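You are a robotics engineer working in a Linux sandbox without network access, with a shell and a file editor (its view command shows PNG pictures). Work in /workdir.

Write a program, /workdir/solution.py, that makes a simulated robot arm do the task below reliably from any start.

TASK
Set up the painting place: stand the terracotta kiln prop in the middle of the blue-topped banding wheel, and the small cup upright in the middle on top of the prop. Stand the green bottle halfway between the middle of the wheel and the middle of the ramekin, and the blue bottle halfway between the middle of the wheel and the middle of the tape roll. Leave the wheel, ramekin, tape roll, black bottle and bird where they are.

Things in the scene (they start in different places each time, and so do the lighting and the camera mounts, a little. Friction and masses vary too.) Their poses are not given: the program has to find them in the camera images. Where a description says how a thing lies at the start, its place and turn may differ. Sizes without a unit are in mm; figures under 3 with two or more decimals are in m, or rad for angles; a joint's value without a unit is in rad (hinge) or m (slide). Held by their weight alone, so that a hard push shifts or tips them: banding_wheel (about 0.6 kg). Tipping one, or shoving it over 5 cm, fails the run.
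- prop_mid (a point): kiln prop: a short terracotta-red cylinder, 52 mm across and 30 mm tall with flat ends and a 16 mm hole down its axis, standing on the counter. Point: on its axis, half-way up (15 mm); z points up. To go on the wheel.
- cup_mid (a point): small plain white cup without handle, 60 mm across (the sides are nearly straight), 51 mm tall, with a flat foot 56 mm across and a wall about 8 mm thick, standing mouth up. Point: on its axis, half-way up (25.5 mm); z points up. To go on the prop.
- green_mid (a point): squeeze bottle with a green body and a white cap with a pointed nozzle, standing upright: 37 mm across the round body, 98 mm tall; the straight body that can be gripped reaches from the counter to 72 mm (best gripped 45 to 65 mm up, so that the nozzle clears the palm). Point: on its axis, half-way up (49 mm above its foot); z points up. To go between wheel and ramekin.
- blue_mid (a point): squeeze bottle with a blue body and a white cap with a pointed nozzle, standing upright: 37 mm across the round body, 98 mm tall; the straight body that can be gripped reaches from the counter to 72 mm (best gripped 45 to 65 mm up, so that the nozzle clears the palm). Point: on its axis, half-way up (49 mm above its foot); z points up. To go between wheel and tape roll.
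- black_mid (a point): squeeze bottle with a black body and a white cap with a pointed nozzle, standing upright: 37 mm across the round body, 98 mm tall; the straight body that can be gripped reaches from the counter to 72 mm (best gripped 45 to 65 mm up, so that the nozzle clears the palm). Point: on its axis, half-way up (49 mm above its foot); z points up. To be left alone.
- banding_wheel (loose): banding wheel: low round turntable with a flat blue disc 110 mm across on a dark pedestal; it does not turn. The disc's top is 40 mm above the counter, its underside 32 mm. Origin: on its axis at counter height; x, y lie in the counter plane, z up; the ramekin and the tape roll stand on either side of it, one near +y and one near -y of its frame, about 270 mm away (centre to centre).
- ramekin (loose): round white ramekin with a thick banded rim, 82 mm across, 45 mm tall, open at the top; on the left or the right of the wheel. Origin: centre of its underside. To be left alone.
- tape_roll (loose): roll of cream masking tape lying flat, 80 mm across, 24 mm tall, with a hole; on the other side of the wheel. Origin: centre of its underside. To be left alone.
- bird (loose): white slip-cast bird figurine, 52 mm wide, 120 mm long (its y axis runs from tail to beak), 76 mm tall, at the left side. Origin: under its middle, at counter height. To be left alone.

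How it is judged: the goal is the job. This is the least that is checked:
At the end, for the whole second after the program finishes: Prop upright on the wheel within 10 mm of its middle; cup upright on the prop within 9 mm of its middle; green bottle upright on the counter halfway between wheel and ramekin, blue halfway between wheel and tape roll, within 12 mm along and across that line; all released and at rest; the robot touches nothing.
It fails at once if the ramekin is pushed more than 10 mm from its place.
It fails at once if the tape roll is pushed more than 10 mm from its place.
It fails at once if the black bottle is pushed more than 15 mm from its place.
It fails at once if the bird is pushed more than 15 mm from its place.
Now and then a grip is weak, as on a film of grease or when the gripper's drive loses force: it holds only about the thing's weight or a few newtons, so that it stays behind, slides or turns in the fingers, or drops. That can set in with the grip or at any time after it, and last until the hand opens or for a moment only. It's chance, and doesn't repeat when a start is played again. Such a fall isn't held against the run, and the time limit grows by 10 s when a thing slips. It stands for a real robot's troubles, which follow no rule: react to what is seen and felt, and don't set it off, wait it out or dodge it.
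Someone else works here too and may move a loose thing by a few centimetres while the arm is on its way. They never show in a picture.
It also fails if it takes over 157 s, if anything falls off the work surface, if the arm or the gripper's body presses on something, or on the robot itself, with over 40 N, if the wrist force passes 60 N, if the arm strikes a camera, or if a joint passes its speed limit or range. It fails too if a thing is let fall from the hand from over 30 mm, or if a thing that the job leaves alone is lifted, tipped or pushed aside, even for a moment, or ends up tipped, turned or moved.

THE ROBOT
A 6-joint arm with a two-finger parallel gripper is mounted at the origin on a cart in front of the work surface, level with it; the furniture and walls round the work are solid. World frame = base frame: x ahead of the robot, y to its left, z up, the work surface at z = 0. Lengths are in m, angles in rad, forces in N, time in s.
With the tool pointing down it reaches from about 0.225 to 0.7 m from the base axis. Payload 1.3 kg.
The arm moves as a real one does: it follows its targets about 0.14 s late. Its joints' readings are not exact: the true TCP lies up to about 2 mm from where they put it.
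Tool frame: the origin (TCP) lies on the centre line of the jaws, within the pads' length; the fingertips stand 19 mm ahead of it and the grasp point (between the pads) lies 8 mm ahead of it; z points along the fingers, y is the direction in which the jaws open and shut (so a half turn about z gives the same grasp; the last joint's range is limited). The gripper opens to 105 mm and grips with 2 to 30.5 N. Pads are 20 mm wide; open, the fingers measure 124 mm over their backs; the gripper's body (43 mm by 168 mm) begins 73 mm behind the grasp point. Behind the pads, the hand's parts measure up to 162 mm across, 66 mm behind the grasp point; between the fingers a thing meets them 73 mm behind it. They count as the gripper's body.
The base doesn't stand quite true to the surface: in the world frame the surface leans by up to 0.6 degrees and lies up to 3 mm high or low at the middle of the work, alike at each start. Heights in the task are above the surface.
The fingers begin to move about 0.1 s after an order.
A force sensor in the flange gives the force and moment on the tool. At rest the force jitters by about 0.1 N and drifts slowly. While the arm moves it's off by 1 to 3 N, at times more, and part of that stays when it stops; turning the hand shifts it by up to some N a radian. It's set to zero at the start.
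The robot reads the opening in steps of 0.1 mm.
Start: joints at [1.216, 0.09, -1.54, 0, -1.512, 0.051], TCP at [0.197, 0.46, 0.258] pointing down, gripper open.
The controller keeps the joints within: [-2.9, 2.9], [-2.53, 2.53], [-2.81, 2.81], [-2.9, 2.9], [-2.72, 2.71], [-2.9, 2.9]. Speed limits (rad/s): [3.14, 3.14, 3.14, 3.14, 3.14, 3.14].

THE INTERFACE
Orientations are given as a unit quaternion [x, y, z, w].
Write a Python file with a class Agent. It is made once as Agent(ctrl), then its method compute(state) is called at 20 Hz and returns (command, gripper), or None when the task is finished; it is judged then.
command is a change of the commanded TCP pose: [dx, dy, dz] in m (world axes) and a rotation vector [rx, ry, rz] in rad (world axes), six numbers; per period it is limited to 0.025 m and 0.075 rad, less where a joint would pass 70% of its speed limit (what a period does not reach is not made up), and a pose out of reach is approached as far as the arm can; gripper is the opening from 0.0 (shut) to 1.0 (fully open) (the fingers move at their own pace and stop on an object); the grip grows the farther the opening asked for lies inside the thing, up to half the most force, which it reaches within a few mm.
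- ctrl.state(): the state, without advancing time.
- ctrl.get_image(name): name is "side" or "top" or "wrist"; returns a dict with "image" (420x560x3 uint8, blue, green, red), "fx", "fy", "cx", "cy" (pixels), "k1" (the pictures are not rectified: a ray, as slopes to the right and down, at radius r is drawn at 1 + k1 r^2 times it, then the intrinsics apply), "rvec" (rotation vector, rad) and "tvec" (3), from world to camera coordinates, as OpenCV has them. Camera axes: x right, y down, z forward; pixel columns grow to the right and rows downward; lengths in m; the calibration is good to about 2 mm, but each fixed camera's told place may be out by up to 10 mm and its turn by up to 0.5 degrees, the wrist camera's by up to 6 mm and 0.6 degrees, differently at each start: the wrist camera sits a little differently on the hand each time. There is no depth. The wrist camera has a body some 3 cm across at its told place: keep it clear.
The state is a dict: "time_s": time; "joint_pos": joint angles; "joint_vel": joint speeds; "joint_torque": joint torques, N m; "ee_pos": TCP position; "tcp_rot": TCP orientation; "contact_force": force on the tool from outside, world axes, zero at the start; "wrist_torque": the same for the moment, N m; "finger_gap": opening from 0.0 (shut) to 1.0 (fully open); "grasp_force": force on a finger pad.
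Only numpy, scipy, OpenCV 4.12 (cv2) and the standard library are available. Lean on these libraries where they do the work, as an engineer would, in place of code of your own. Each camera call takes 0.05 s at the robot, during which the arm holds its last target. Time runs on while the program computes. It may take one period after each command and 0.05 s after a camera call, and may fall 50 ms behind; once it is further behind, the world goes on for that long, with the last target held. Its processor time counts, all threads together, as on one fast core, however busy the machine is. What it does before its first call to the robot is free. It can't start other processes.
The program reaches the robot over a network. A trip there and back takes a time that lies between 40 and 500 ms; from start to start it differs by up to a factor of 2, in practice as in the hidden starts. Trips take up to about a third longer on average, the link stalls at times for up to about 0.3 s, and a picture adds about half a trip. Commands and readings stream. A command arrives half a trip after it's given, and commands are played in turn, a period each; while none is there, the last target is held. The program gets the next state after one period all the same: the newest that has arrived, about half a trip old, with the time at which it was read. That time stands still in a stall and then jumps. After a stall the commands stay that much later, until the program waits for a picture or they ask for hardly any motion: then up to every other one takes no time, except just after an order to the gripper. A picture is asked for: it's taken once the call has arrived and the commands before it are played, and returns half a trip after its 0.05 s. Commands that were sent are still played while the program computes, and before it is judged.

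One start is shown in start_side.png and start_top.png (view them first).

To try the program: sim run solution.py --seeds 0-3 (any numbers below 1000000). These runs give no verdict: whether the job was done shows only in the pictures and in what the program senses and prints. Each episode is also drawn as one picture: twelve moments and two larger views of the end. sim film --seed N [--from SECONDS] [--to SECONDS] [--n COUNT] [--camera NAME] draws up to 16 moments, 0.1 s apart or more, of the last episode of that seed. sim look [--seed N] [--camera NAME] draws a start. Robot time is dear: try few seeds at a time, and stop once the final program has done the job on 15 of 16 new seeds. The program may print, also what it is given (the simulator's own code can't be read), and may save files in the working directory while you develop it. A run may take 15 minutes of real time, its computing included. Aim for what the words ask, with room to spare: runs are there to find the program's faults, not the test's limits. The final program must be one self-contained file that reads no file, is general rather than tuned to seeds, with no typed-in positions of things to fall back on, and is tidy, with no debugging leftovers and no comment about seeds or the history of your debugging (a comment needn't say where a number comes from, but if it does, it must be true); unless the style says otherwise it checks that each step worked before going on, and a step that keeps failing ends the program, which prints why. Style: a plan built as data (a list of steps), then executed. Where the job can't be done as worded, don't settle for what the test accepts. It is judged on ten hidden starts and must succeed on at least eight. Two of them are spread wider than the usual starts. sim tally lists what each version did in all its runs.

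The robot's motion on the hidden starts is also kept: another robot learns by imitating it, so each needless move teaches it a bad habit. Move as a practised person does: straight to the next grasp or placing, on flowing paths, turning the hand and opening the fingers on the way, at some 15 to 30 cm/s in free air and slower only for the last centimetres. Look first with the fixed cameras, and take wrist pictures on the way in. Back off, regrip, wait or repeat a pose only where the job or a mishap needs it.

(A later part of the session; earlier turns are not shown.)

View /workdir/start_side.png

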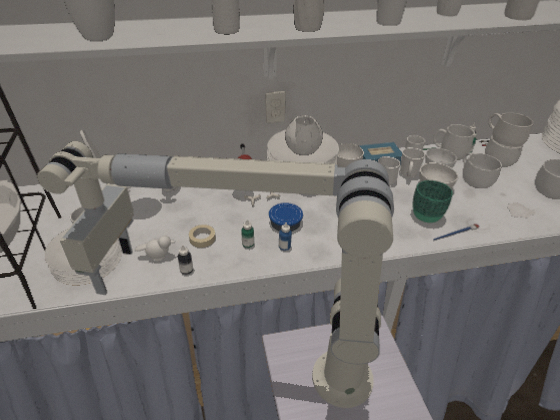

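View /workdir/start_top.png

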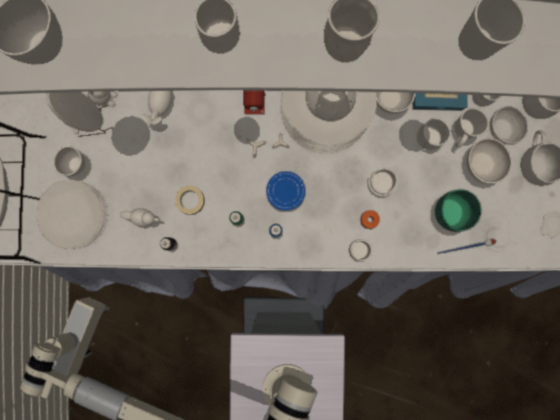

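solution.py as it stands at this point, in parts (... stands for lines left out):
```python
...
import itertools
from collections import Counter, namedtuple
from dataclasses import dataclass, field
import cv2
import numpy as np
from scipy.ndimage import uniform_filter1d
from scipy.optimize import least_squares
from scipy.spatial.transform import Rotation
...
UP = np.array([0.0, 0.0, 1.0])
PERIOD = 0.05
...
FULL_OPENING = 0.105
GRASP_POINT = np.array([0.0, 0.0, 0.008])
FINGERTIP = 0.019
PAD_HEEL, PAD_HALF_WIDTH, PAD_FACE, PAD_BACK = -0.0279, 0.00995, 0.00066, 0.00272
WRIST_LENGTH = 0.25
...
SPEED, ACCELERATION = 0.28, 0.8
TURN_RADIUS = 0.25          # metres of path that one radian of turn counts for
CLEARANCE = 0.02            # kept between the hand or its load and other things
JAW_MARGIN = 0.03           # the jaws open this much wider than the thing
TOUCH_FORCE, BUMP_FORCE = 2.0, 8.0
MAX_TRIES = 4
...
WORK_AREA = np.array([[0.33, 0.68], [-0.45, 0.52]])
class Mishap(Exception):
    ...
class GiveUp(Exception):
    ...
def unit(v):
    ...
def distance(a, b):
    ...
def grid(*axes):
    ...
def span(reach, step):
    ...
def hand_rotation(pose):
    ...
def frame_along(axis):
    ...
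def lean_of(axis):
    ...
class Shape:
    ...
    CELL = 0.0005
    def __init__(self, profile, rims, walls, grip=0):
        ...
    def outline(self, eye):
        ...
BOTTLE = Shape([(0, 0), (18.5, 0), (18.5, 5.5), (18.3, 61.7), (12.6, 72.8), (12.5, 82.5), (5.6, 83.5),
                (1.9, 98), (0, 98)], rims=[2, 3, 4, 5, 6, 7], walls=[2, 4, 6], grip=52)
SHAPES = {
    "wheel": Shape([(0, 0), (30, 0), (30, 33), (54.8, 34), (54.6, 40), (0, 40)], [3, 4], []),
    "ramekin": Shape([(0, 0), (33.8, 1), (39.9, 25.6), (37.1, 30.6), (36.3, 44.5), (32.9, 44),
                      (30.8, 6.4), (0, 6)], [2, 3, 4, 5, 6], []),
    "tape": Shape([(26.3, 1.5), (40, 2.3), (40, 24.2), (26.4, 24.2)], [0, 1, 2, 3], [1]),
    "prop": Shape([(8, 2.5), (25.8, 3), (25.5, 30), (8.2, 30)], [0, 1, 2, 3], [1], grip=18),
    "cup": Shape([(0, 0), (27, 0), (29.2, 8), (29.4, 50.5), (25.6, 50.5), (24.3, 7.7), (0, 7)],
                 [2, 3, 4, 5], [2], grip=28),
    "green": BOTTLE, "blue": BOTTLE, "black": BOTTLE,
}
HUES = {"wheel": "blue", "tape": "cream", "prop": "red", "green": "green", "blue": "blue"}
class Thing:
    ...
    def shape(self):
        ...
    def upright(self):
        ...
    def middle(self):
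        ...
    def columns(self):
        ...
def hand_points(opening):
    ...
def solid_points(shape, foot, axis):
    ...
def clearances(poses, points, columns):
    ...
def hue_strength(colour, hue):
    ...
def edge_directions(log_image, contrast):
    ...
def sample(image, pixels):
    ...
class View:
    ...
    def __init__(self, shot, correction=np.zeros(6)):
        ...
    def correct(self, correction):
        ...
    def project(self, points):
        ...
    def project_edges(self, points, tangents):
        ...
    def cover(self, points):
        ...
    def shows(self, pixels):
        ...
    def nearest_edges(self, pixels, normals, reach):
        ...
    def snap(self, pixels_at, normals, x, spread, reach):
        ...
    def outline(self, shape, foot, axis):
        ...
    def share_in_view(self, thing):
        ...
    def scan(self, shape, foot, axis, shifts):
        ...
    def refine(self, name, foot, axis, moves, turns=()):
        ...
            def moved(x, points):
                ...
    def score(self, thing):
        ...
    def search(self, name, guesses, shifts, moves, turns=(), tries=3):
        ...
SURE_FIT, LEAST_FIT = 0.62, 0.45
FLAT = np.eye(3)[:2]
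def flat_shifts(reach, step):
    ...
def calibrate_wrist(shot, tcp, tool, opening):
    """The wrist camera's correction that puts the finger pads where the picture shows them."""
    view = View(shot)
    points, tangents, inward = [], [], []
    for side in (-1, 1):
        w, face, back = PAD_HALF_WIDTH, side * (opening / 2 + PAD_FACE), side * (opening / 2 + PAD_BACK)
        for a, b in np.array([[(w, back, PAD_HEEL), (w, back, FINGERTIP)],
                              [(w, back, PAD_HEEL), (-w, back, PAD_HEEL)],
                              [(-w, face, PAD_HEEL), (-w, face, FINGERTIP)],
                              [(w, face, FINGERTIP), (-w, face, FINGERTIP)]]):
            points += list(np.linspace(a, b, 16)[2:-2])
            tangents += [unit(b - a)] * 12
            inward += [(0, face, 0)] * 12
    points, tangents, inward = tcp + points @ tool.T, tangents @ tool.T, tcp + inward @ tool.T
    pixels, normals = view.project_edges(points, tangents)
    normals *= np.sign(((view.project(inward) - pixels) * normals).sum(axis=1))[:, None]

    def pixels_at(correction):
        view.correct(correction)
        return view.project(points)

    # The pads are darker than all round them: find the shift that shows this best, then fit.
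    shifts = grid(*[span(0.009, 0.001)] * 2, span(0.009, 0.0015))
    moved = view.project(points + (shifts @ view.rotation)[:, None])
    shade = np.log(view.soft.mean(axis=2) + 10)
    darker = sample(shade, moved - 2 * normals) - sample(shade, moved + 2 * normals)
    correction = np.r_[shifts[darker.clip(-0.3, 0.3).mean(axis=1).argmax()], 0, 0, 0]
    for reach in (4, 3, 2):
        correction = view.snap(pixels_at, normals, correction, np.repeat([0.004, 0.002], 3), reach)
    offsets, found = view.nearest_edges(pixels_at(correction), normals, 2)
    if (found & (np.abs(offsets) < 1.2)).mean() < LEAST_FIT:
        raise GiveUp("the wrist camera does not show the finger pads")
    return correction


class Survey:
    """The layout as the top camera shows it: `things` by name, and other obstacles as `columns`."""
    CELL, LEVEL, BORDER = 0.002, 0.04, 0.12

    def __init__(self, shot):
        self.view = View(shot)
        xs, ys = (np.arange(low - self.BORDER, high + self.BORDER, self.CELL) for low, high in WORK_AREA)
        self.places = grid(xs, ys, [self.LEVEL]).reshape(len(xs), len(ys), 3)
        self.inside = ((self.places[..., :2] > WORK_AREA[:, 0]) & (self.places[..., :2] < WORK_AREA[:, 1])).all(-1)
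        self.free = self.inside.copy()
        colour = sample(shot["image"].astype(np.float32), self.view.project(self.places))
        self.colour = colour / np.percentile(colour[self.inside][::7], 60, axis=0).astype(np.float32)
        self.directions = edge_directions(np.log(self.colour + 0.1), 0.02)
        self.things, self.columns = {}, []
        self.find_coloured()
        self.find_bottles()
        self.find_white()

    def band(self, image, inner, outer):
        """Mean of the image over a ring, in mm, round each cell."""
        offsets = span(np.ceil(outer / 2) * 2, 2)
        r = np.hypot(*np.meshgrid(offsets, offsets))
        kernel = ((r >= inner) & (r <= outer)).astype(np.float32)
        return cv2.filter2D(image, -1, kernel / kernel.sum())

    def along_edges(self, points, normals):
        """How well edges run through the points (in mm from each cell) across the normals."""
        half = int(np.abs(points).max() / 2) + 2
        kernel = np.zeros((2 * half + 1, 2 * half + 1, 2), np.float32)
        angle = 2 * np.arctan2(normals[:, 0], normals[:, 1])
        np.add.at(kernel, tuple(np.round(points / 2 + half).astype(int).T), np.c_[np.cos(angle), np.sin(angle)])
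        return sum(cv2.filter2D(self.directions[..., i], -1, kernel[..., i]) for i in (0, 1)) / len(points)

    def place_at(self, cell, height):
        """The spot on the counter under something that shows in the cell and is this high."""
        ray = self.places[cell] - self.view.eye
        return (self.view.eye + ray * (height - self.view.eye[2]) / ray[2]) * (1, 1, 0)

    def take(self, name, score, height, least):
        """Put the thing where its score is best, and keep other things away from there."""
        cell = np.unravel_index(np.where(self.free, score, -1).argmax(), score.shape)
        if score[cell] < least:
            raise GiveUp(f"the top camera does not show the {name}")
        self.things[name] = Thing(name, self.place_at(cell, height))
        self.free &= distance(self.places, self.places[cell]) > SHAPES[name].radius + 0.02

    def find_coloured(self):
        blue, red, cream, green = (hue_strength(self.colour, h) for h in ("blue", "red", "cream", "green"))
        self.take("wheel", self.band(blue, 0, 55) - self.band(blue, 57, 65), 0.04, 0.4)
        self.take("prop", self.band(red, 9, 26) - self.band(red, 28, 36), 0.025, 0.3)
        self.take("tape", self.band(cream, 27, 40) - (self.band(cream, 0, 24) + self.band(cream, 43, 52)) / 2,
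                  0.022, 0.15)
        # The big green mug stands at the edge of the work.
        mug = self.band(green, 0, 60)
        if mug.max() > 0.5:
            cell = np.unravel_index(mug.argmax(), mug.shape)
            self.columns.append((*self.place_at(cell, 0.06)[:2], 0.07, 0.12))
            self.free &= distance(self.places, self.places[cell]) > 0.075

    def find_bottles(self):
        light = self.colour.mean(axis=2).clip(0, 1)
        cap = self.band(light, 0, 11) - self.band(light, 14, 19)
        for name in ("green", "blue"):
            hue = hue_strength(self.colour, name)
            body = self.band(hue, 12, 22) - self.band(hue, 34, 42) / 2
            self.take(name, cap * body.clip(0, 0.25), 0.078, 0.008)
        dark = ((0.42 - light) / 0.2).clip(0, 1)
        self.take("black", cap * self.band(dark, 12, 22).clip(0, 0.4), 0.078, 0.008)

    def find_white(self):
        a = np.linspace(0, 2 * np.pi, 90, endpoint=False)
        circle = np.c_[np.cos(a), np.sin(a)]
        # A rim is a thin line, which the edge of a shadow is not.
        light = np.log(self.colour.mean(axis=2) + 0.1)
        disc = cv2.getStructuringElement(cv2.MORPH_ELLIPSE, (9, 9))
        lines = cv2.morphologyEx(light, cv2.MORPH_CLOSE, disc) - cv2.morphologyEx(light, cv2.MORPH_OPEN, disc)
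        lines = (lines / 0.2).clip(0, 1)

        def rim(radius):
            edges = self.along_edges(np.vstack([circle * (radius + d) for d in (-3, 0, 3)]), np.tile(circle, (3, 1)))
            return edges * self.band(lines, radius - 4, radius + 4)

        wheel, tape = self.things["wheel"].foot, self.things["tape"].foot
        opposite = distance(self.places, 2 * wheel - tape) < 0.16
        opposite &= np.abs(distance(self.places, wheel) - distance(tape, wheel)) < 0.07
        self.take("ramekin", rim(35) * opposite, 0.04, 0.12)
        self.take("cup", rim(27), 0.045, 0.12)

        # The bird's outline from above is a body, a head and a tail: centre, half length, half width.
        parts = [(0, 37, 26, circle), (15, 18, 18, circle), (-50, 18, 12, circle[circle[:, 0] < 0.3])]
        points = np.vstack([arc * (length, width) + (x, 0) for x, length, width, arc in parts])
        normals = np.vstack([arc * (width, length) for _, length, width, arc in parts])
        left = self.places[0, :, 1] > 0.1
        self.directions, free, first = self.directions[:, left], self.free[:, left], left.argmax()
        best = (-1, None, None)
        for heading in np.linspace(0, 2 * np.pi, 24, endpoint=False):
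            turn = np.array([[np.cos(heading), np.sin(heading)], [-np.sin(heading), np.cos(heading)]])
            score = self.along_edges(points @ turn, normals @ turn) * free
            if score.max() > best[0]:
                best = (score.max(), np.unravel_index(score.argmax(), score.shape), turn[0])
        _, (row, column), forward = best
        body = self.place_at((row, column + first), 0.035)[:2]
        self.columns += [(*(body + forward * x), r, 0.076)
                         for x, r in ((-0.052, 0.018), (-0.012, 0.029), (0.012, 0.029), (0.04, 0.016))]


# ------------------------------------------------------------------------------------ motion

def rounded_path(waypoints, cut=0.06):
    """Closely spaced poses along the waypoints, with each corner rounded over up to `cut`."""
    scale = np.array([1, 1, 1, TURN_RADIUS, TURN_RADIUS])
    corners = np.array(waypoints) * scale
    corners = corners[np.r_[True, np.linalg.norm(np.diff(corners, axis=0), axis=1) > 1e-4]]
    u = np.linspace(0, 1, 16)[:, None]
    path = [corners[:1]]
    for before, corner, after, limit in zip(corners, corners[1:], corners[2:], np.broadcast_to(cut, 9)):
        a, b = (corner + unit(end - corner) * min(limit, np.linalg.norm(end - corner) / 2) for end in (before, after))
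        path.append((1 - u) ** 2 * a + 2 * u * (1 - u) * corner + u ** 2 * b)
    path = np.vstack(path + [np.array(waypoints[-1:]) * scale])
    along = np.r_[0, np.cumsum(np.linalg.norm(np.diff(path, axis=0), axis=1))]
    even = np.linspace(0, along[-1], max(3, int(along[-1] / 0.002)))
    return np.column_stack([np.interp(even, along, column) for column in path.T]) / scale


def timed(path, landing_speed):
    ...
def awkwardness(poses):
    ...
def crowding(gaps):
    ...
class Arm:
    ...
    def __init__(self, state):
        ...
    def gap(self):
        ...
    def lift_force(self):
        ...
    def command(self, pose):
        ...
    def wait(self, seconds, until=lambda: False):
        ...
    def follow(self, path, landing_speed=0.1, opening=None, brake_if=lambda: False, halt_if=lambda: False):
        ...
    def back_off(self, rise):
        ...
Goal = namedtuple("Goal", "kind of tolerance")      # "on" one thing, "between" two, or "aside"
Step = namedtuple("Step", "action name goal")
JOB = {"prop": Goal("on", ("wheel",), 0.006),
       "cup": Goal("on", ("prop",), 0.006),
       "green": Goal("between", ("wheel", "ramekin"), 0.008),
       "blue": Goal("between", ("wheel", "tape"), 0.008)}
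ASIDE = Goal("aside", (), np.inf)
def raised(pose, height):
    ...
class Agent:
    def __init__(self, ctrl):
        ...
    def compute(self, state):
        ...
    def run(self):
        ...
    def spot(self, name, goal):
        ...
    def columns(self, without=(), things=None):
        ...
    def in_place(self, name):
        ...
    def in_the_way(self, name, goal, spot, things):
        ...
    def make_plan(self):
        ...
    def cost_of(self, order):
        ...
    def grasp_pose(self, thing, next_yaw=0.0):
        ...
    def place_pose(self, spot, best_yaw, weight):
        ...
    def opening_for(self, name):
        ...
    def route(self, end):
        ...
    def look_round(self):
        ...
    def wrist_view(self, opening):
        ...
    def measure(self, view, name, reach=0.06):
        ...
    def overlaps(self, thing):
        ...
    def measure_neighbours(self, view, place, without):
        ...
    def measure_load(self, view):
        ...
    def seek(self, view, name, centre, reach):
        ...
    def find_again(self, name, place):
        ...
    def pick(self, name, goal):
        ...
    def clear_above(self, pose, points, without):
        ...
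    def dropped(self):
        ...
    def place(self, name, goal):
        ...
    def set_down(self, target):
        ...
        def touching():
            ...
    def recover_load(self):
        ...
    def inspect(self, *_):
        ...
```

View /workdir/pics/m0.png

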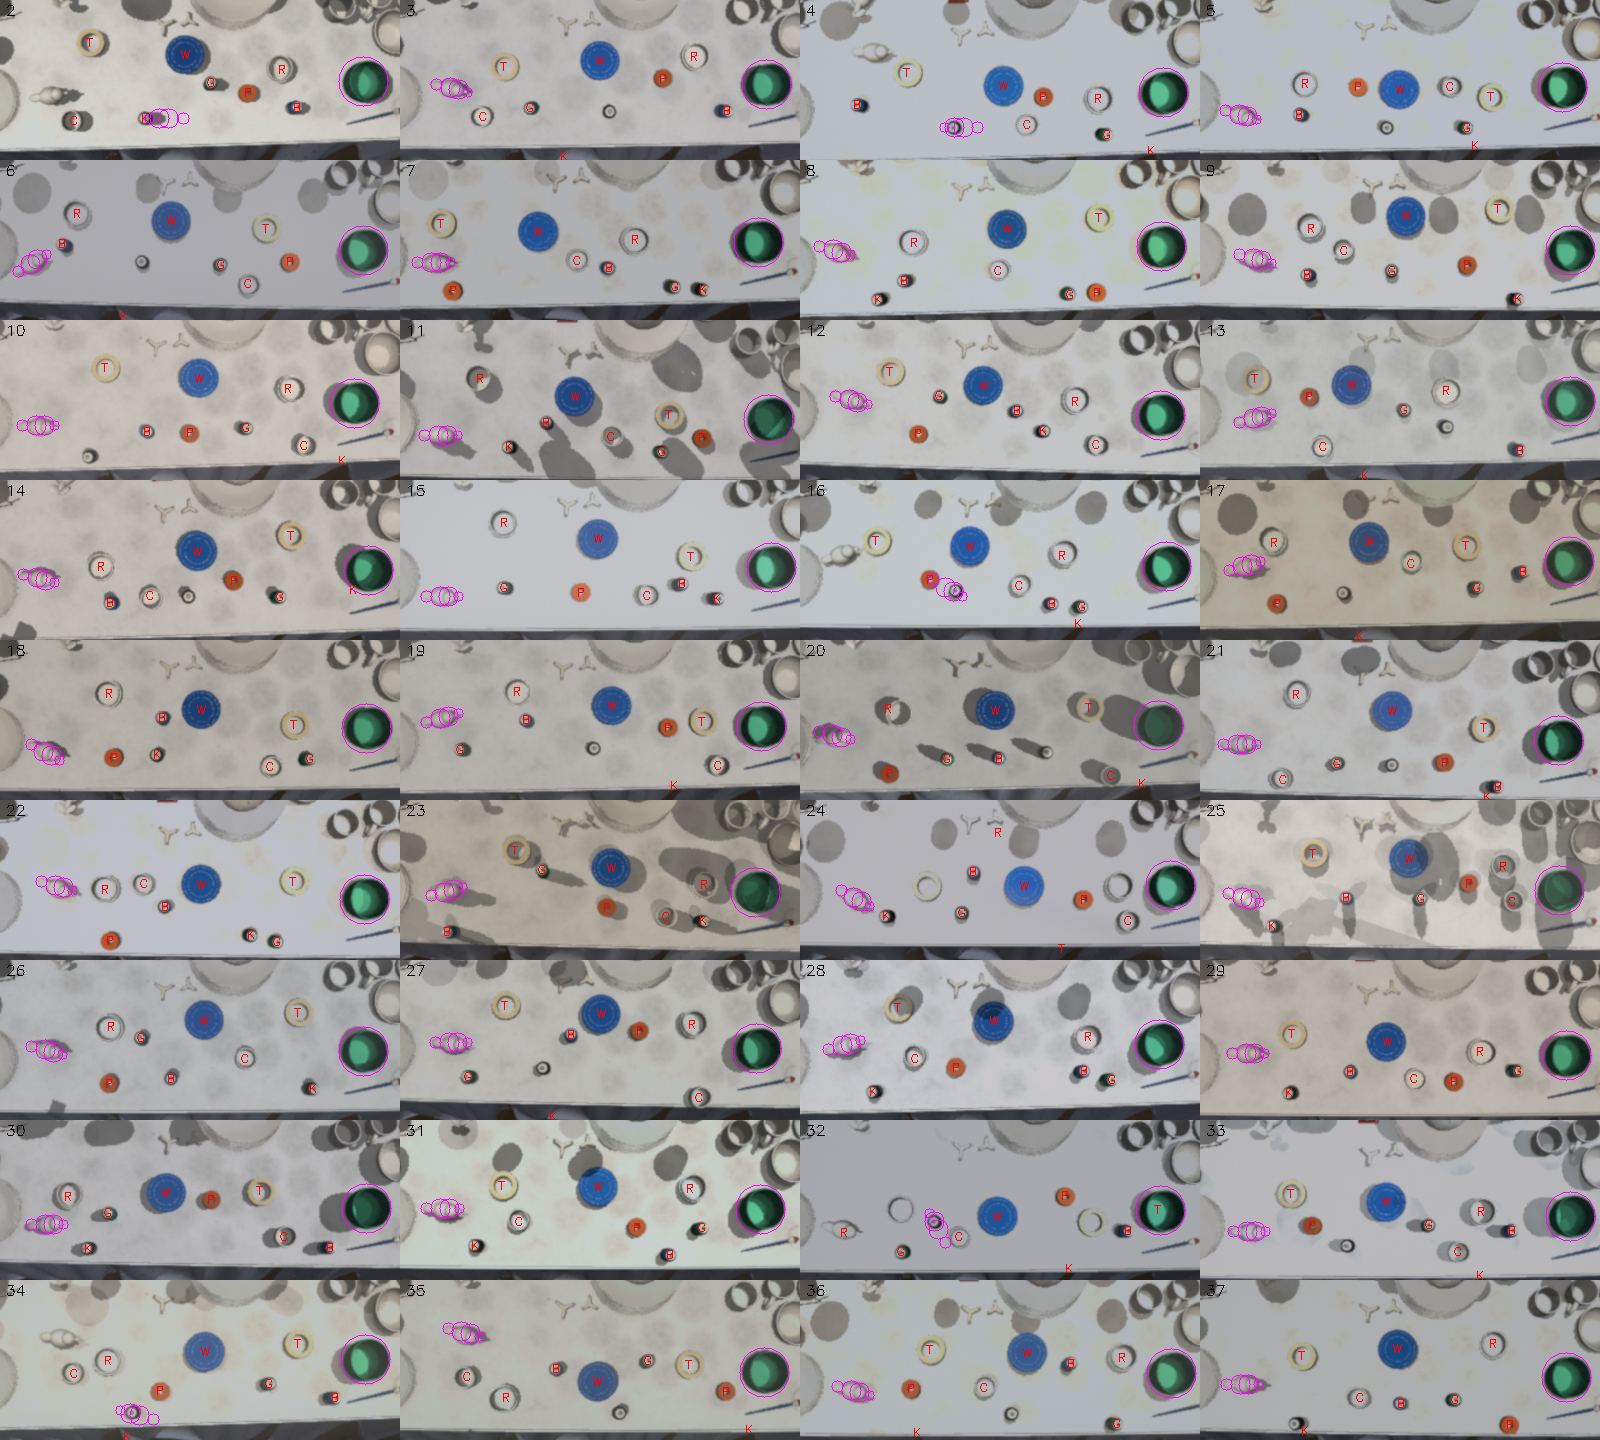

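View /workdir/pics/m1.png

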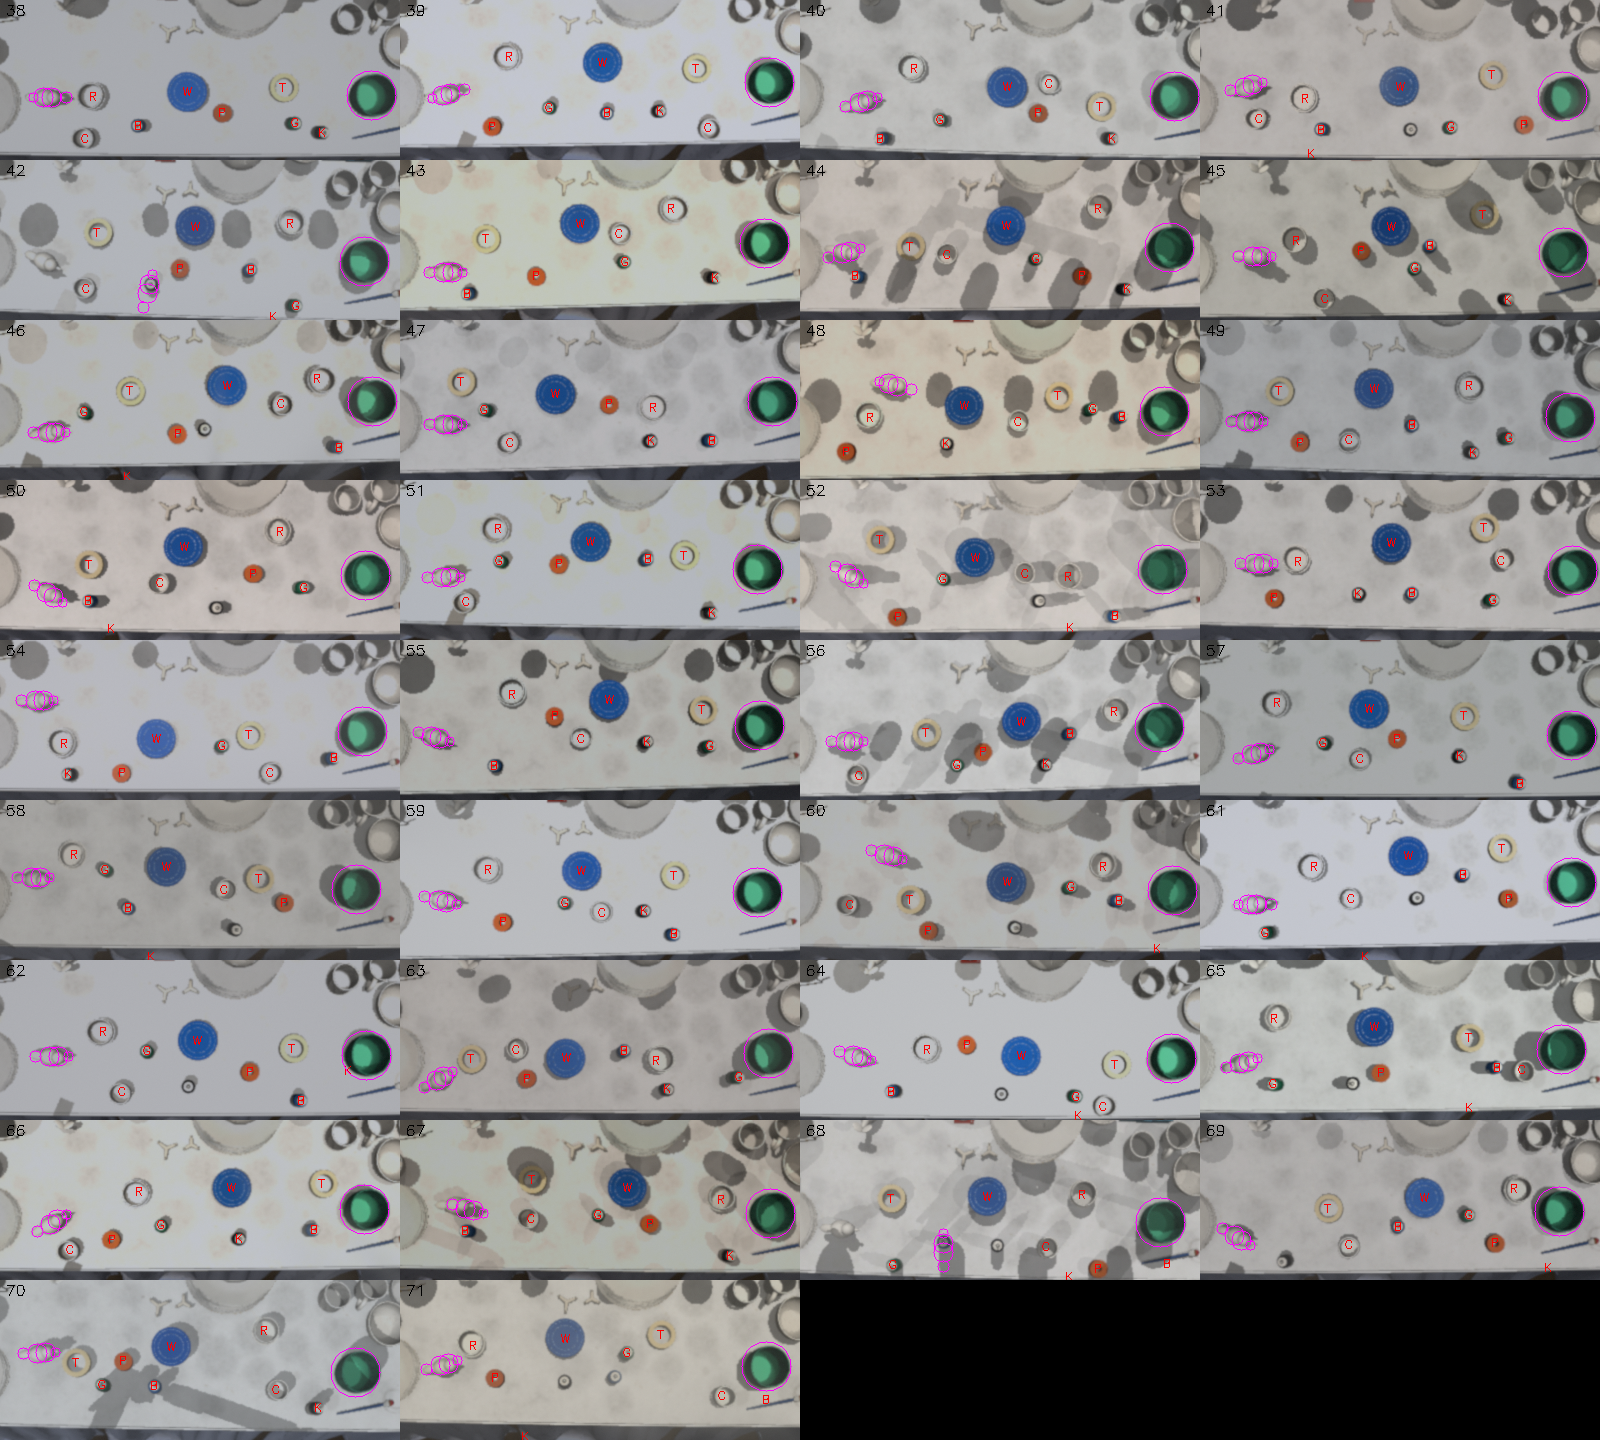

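```bash
cd /workdir; python3 - <<'E'
s=open('solution.py').read()
a=s.index('class Survey:'); b=s.index('# ------------------------------------------------------------------------------------ motion')
s=s[:a]+'''class Survey:
    """The layout as the top camera shows it: `things` by name, and other obstacles as `columns`.

    The picture is laid out as a map of the counter, on which rings and discs are matched.
    """
    CELL, LEVEL, BORDER = 0.002, 0.04, 0.07
    ANGLES = np.linspace(0, 2 * np.pi, 90, endpoint=False)
    CIRCLE = np.c_[np.cos(ANGLES), np.sin(ANGLES)]

    def __init__(self, shot):
        self.view = View(shot)
        self.xs, self.ys = (np.arange(low - self.BORDER, high + self.BORDER, self.CELL) for low, high in WORK_AREA)
        places = grid(self.xs, self.ys, [self.LEVEL]).reshape(len(self.xs), len(self.ys), 3)
        border = round(self.BORDER / self.CELL)
        self.free = np.zeros(places.shape[:2], bool)
        self.free[border:-border, border:-border] = True
        colour = sample(shot["image"].astype(np.float32), self.view.project(places))
        self.colour = colour / np.percentile(colour[self.free][::7], 60, axis=0).astype(np.float32)
        self.log = np.log(self.colour + 0.1)
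        self.light = cv2.transform(self.log, np.full((1, 3), 1 / 3))
        self.directions = edge_directions(self.log, 0.02)
        self.things, self.columns = {}, []
        self.find_coloured()
        self.find_bottles()
        self.find_rings()
        self.find_bird()

    def band(self, image, inner, outer):
        """Mean of the image over a ring, in mm, round each cell."""
        offsets = span(np.ceil(outer / 2) * 2, 2)
        r = np.hypot(*np.meshgrid(offsets, offsets))
        kernel = ((r >= inner) & (r <= outer)).astype(np.float32)
        return cv2.filter2D(image, -1, kernel / kernel.sum())

    def along_edges(self, points, normals, part=np.s_[:]):
        """How well edges run through the points (in mm from each cell) across the normals."""
        half = int(np.abs(points).max() / 2) + 2
        kernel = np.zeros((2 * half + 1, 2 * half + 1, 2), np.float32)
        angle = 2 * np.arctan2(normals[:, 0], normals[:, 1])
        np.add.at(kernel, tuple(np.round(points / 2 + half).astype(int).T), np.c_[np.cos(angle), np.sin(angle)])
        return sum(cv2.filter2D(self.directions[part][..., i], -1, kernel[..., i]) for i in (0, 1)) / len(points)

    def circles(self, *radii):
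        return self.along_edges(np.vstack([self.CIRCLE * r for r in radii]), np.tile(self.CIRCLE, (len(radii), 1)))

    def away_from(self, spot):
        return np.hypot(self.xs[:, None] - spot[0], self.ys - spot[1])

    def place_at(self, cell, height):
        """The spot on the counter under something that shows in the cell and is this high."""
        ray = np.array([self.xs[cell[0]], self.ys[cell[1]], self.LEVEL]) - self.view.eye
        return (self.view.eye + ray * (height - self.view.eye[2]) / ray[2]) * (1, 1, 0)

    def claim(self, what, score, least, radius):
        """The free cell with the best score, from which other things are then kept away."""
        cell = np.unravel_index(np.where(self.free, score, -1).argmax(), score.shape)
        if score[cell] < least:
            raise GiveUp(f"the top camera does not show the {what}")
        self.free &= self.away_from(self.place_at(cell, self.LEVEL)) > radius + 0.02
        return cell

    def take(self, name, score, height, least):
        self.things[name] = Thing(name, self.place_at(self.claim(name, score, least, SHAPES[name].radius), height))

    def find_coloured(self):
        blue, red, green = (hue_strength(self.colour, hue) for hue in ("blue", "red", "green"))
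        self.take("wheel", self.band(blue, 0, 55) - self.band(blue, 57, 65), 0.04, 0.3)
        self.take("prop", self.band(red, 9, 26) - self.band(red, 28, 36), 0.025, 0.3)
        mug = self.band(green, 0, 60)       # the big green mug at the edge of the work
        if mug.max() > 0.4:
            cell = np.unravel_index(mug.argmax(), mug.shape)
            self.columns.append((*self.place_at(cell, 0.06)[:2], 0.07, 0.12))
            self.free &= self.away_from(self.place_at(cell, self.LEVEL)) > 0.075

    def find_bottles(self):
        """Three bright caps in dark collars; then which collar is the greenest and which the bluest."""
        cap = self.band(self.light, 5, 11) - self.band(self.light, 14, 19)
        score = cap.clip(0, 0.5) * self.circles(12, 13, 19, 21).clip(0)
        cells = [self.claim("bottles", score, 0.03, BOTTLE.radius) for _ in range(3)]
        collar = self.band(self.log, 13, 20)
        b, g, r = np.array([collar[cell] for cell in cells]).T
        order = max(itertools.permutations(range(3)), key=lambda o: (g - (b + r) / 2)[o[0]] + (b - r)[o[1]])
        for name, i in zip(("green", "blue", "black"), order):
            self.things[name] = Thing(name, self.place_at(cells[i], 0.078))

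    def find_rings(self):
        wheel = self.things["wheel"].foot
        beside = (np.abs(self.away_from(wheel) - 0.27) < 0.08) & (np.abs(self.ys - wheel[1]) > 0.14)
        yellow = self.log[..., 1] - self.log[..., 0]
        cream = self.band(yellow, 29, 38) - np.maximum(self.band(yellow, 0, 22), self.band(yellow, 45, 52))
        self.take("tape", cream.clip(0, 0.2) * self.circles(26, 27, 40).clip(0) * beside, 0.022, 0.005)

        # A white rim shows as a thin line, which the edge of a shadow does not.
        disc = cv2.getStructuringElement(cv2.MORPH_ELLIPSE, (9, 9))
        lines = cv2.morphologyEx(self.light, cv2.MORPH_CLOSE, disc) - cv2.morphologyEx(self.light, cv2.MORPH_OPEN, disc)
        lines = (lines / 0.2).clip(0, 1)
        opposite = beside & (self.away_from(2 * wheel - self.things["tape"].foot) < 0.18)
        self.take("ramekin", self.circles(32, 35, 38) * self.band(lines, 31, 39) * opposite, 0.04, 0.08)
        self.take("cup", self.circles(24, 27, 30) * self.band(lines, 23, 31), 0.045, 0.08)

    def find_bird(self):
        """From above it is a body, a head and a tail, each an ellipse: centre, half length, half width."""
        circle = self.CIRCLE
        parts = [(0, 37, 26, circle), (15, 18, 18, circle[::2]), (-50, 18, 12, circle[circle[:, 0] < 0.3])]
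        points = np.vstack([arc * (length, width) + (x, 0) for x, length, width, arc in parts])
        normals = np.vstack([arc * (width, length) for _, length, width, arc in parts])
        first = np.argmax(self.ys > 0.1)
        left = np.s_[:, first:]
        self.directions[~self.free] = 0
        headings = np.linspace(0, 2 * np.pi, 20, endpoint=False)
        turns = Rotation.from_euler("z", headings).as_matrix()[:, :2, :2]
        scores = np.array([self.along_edges(points @ t.T, normals @ t.T, left) * self.free[left] for t in turns])
        i, row, column = np.unravel_index(scores.argmax(), scores.shape)
        body = self.place_at((row, column + first), 0.035)[:2]
        self.columns += [(*(body + turns[i][:, 0] * x), r, 0.076)
                         for x, r in ((-0.052, 0.019), (-0.012, 0.029), (0.012, 0.029), (0.04, 0.017))]


'''+s[b:]
s=s.replace("np.repeat([0.004, 0.002], 3)","np.array([4, 4, 4, 1, 0.4, 2]) / 1000")
open('solution.py','w').write(s)
s=open('dev/t_top.py').read()
a=s.index('orig=');b=s.index('out=[]')
s=s[:a]+'''orig=S.Survey.claim
def claim(self,name,score,least,radius):
    c=orig(self,name,score,-9,radius); sec=np.where(self.free,score,-1).max()
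    if name=='bottles': name+=str(sum(len(sc.get('bottles%d'%k,[])) for k in range(3))%3)
    sc.setdefault(name,[]).append((score[c],sec/score[c])); return c
S.Survey.claim=claim
'''+s[b:]
s=s.replace("range(24)","range(0)")
open('dev/t_top.py','w').write(s)
E
OMP_NUM_THREADS=1 python3 dev/t_top.py
```

View /workdir/pics/m0.png

View /workdir/pics/m1.png

```text
0.34298522899999995
wheel min score [0.783 0.918 0.922 0.922] [71 22 18] med 0.949 worst ratio [0.05  0.051 0.052 0.053] [47 67 44] [ 0.482 -0.072] [0.614 0.186]
prop min score [0.756 0.78  0.807 0.811] [71 10 40] med 0.882 worst ratio [0.009 0.009 0.012 0.021] [ 7 28 47] [ 0.351 -0.34 ] [0.567 0.444]
Traceback (most recent call last):
  File "/workdir/dev/t_top.py", line 24, in <module>
    v=np.array(v); print(n,'min score',np.sort(v[:,0])[:4],np.argsort(v[:,0])[:3]+2,'med',np.median(v[:,0]).round(3),'worst ratio',np.sort(v[:,1])[-4:],np.argsort(v[:,1])[-3:]+2,np.min(P[n],0),np.max(P[n],0))
                                                                                                                                                                                         ~^^^
KeyError: 'bottles0'
```

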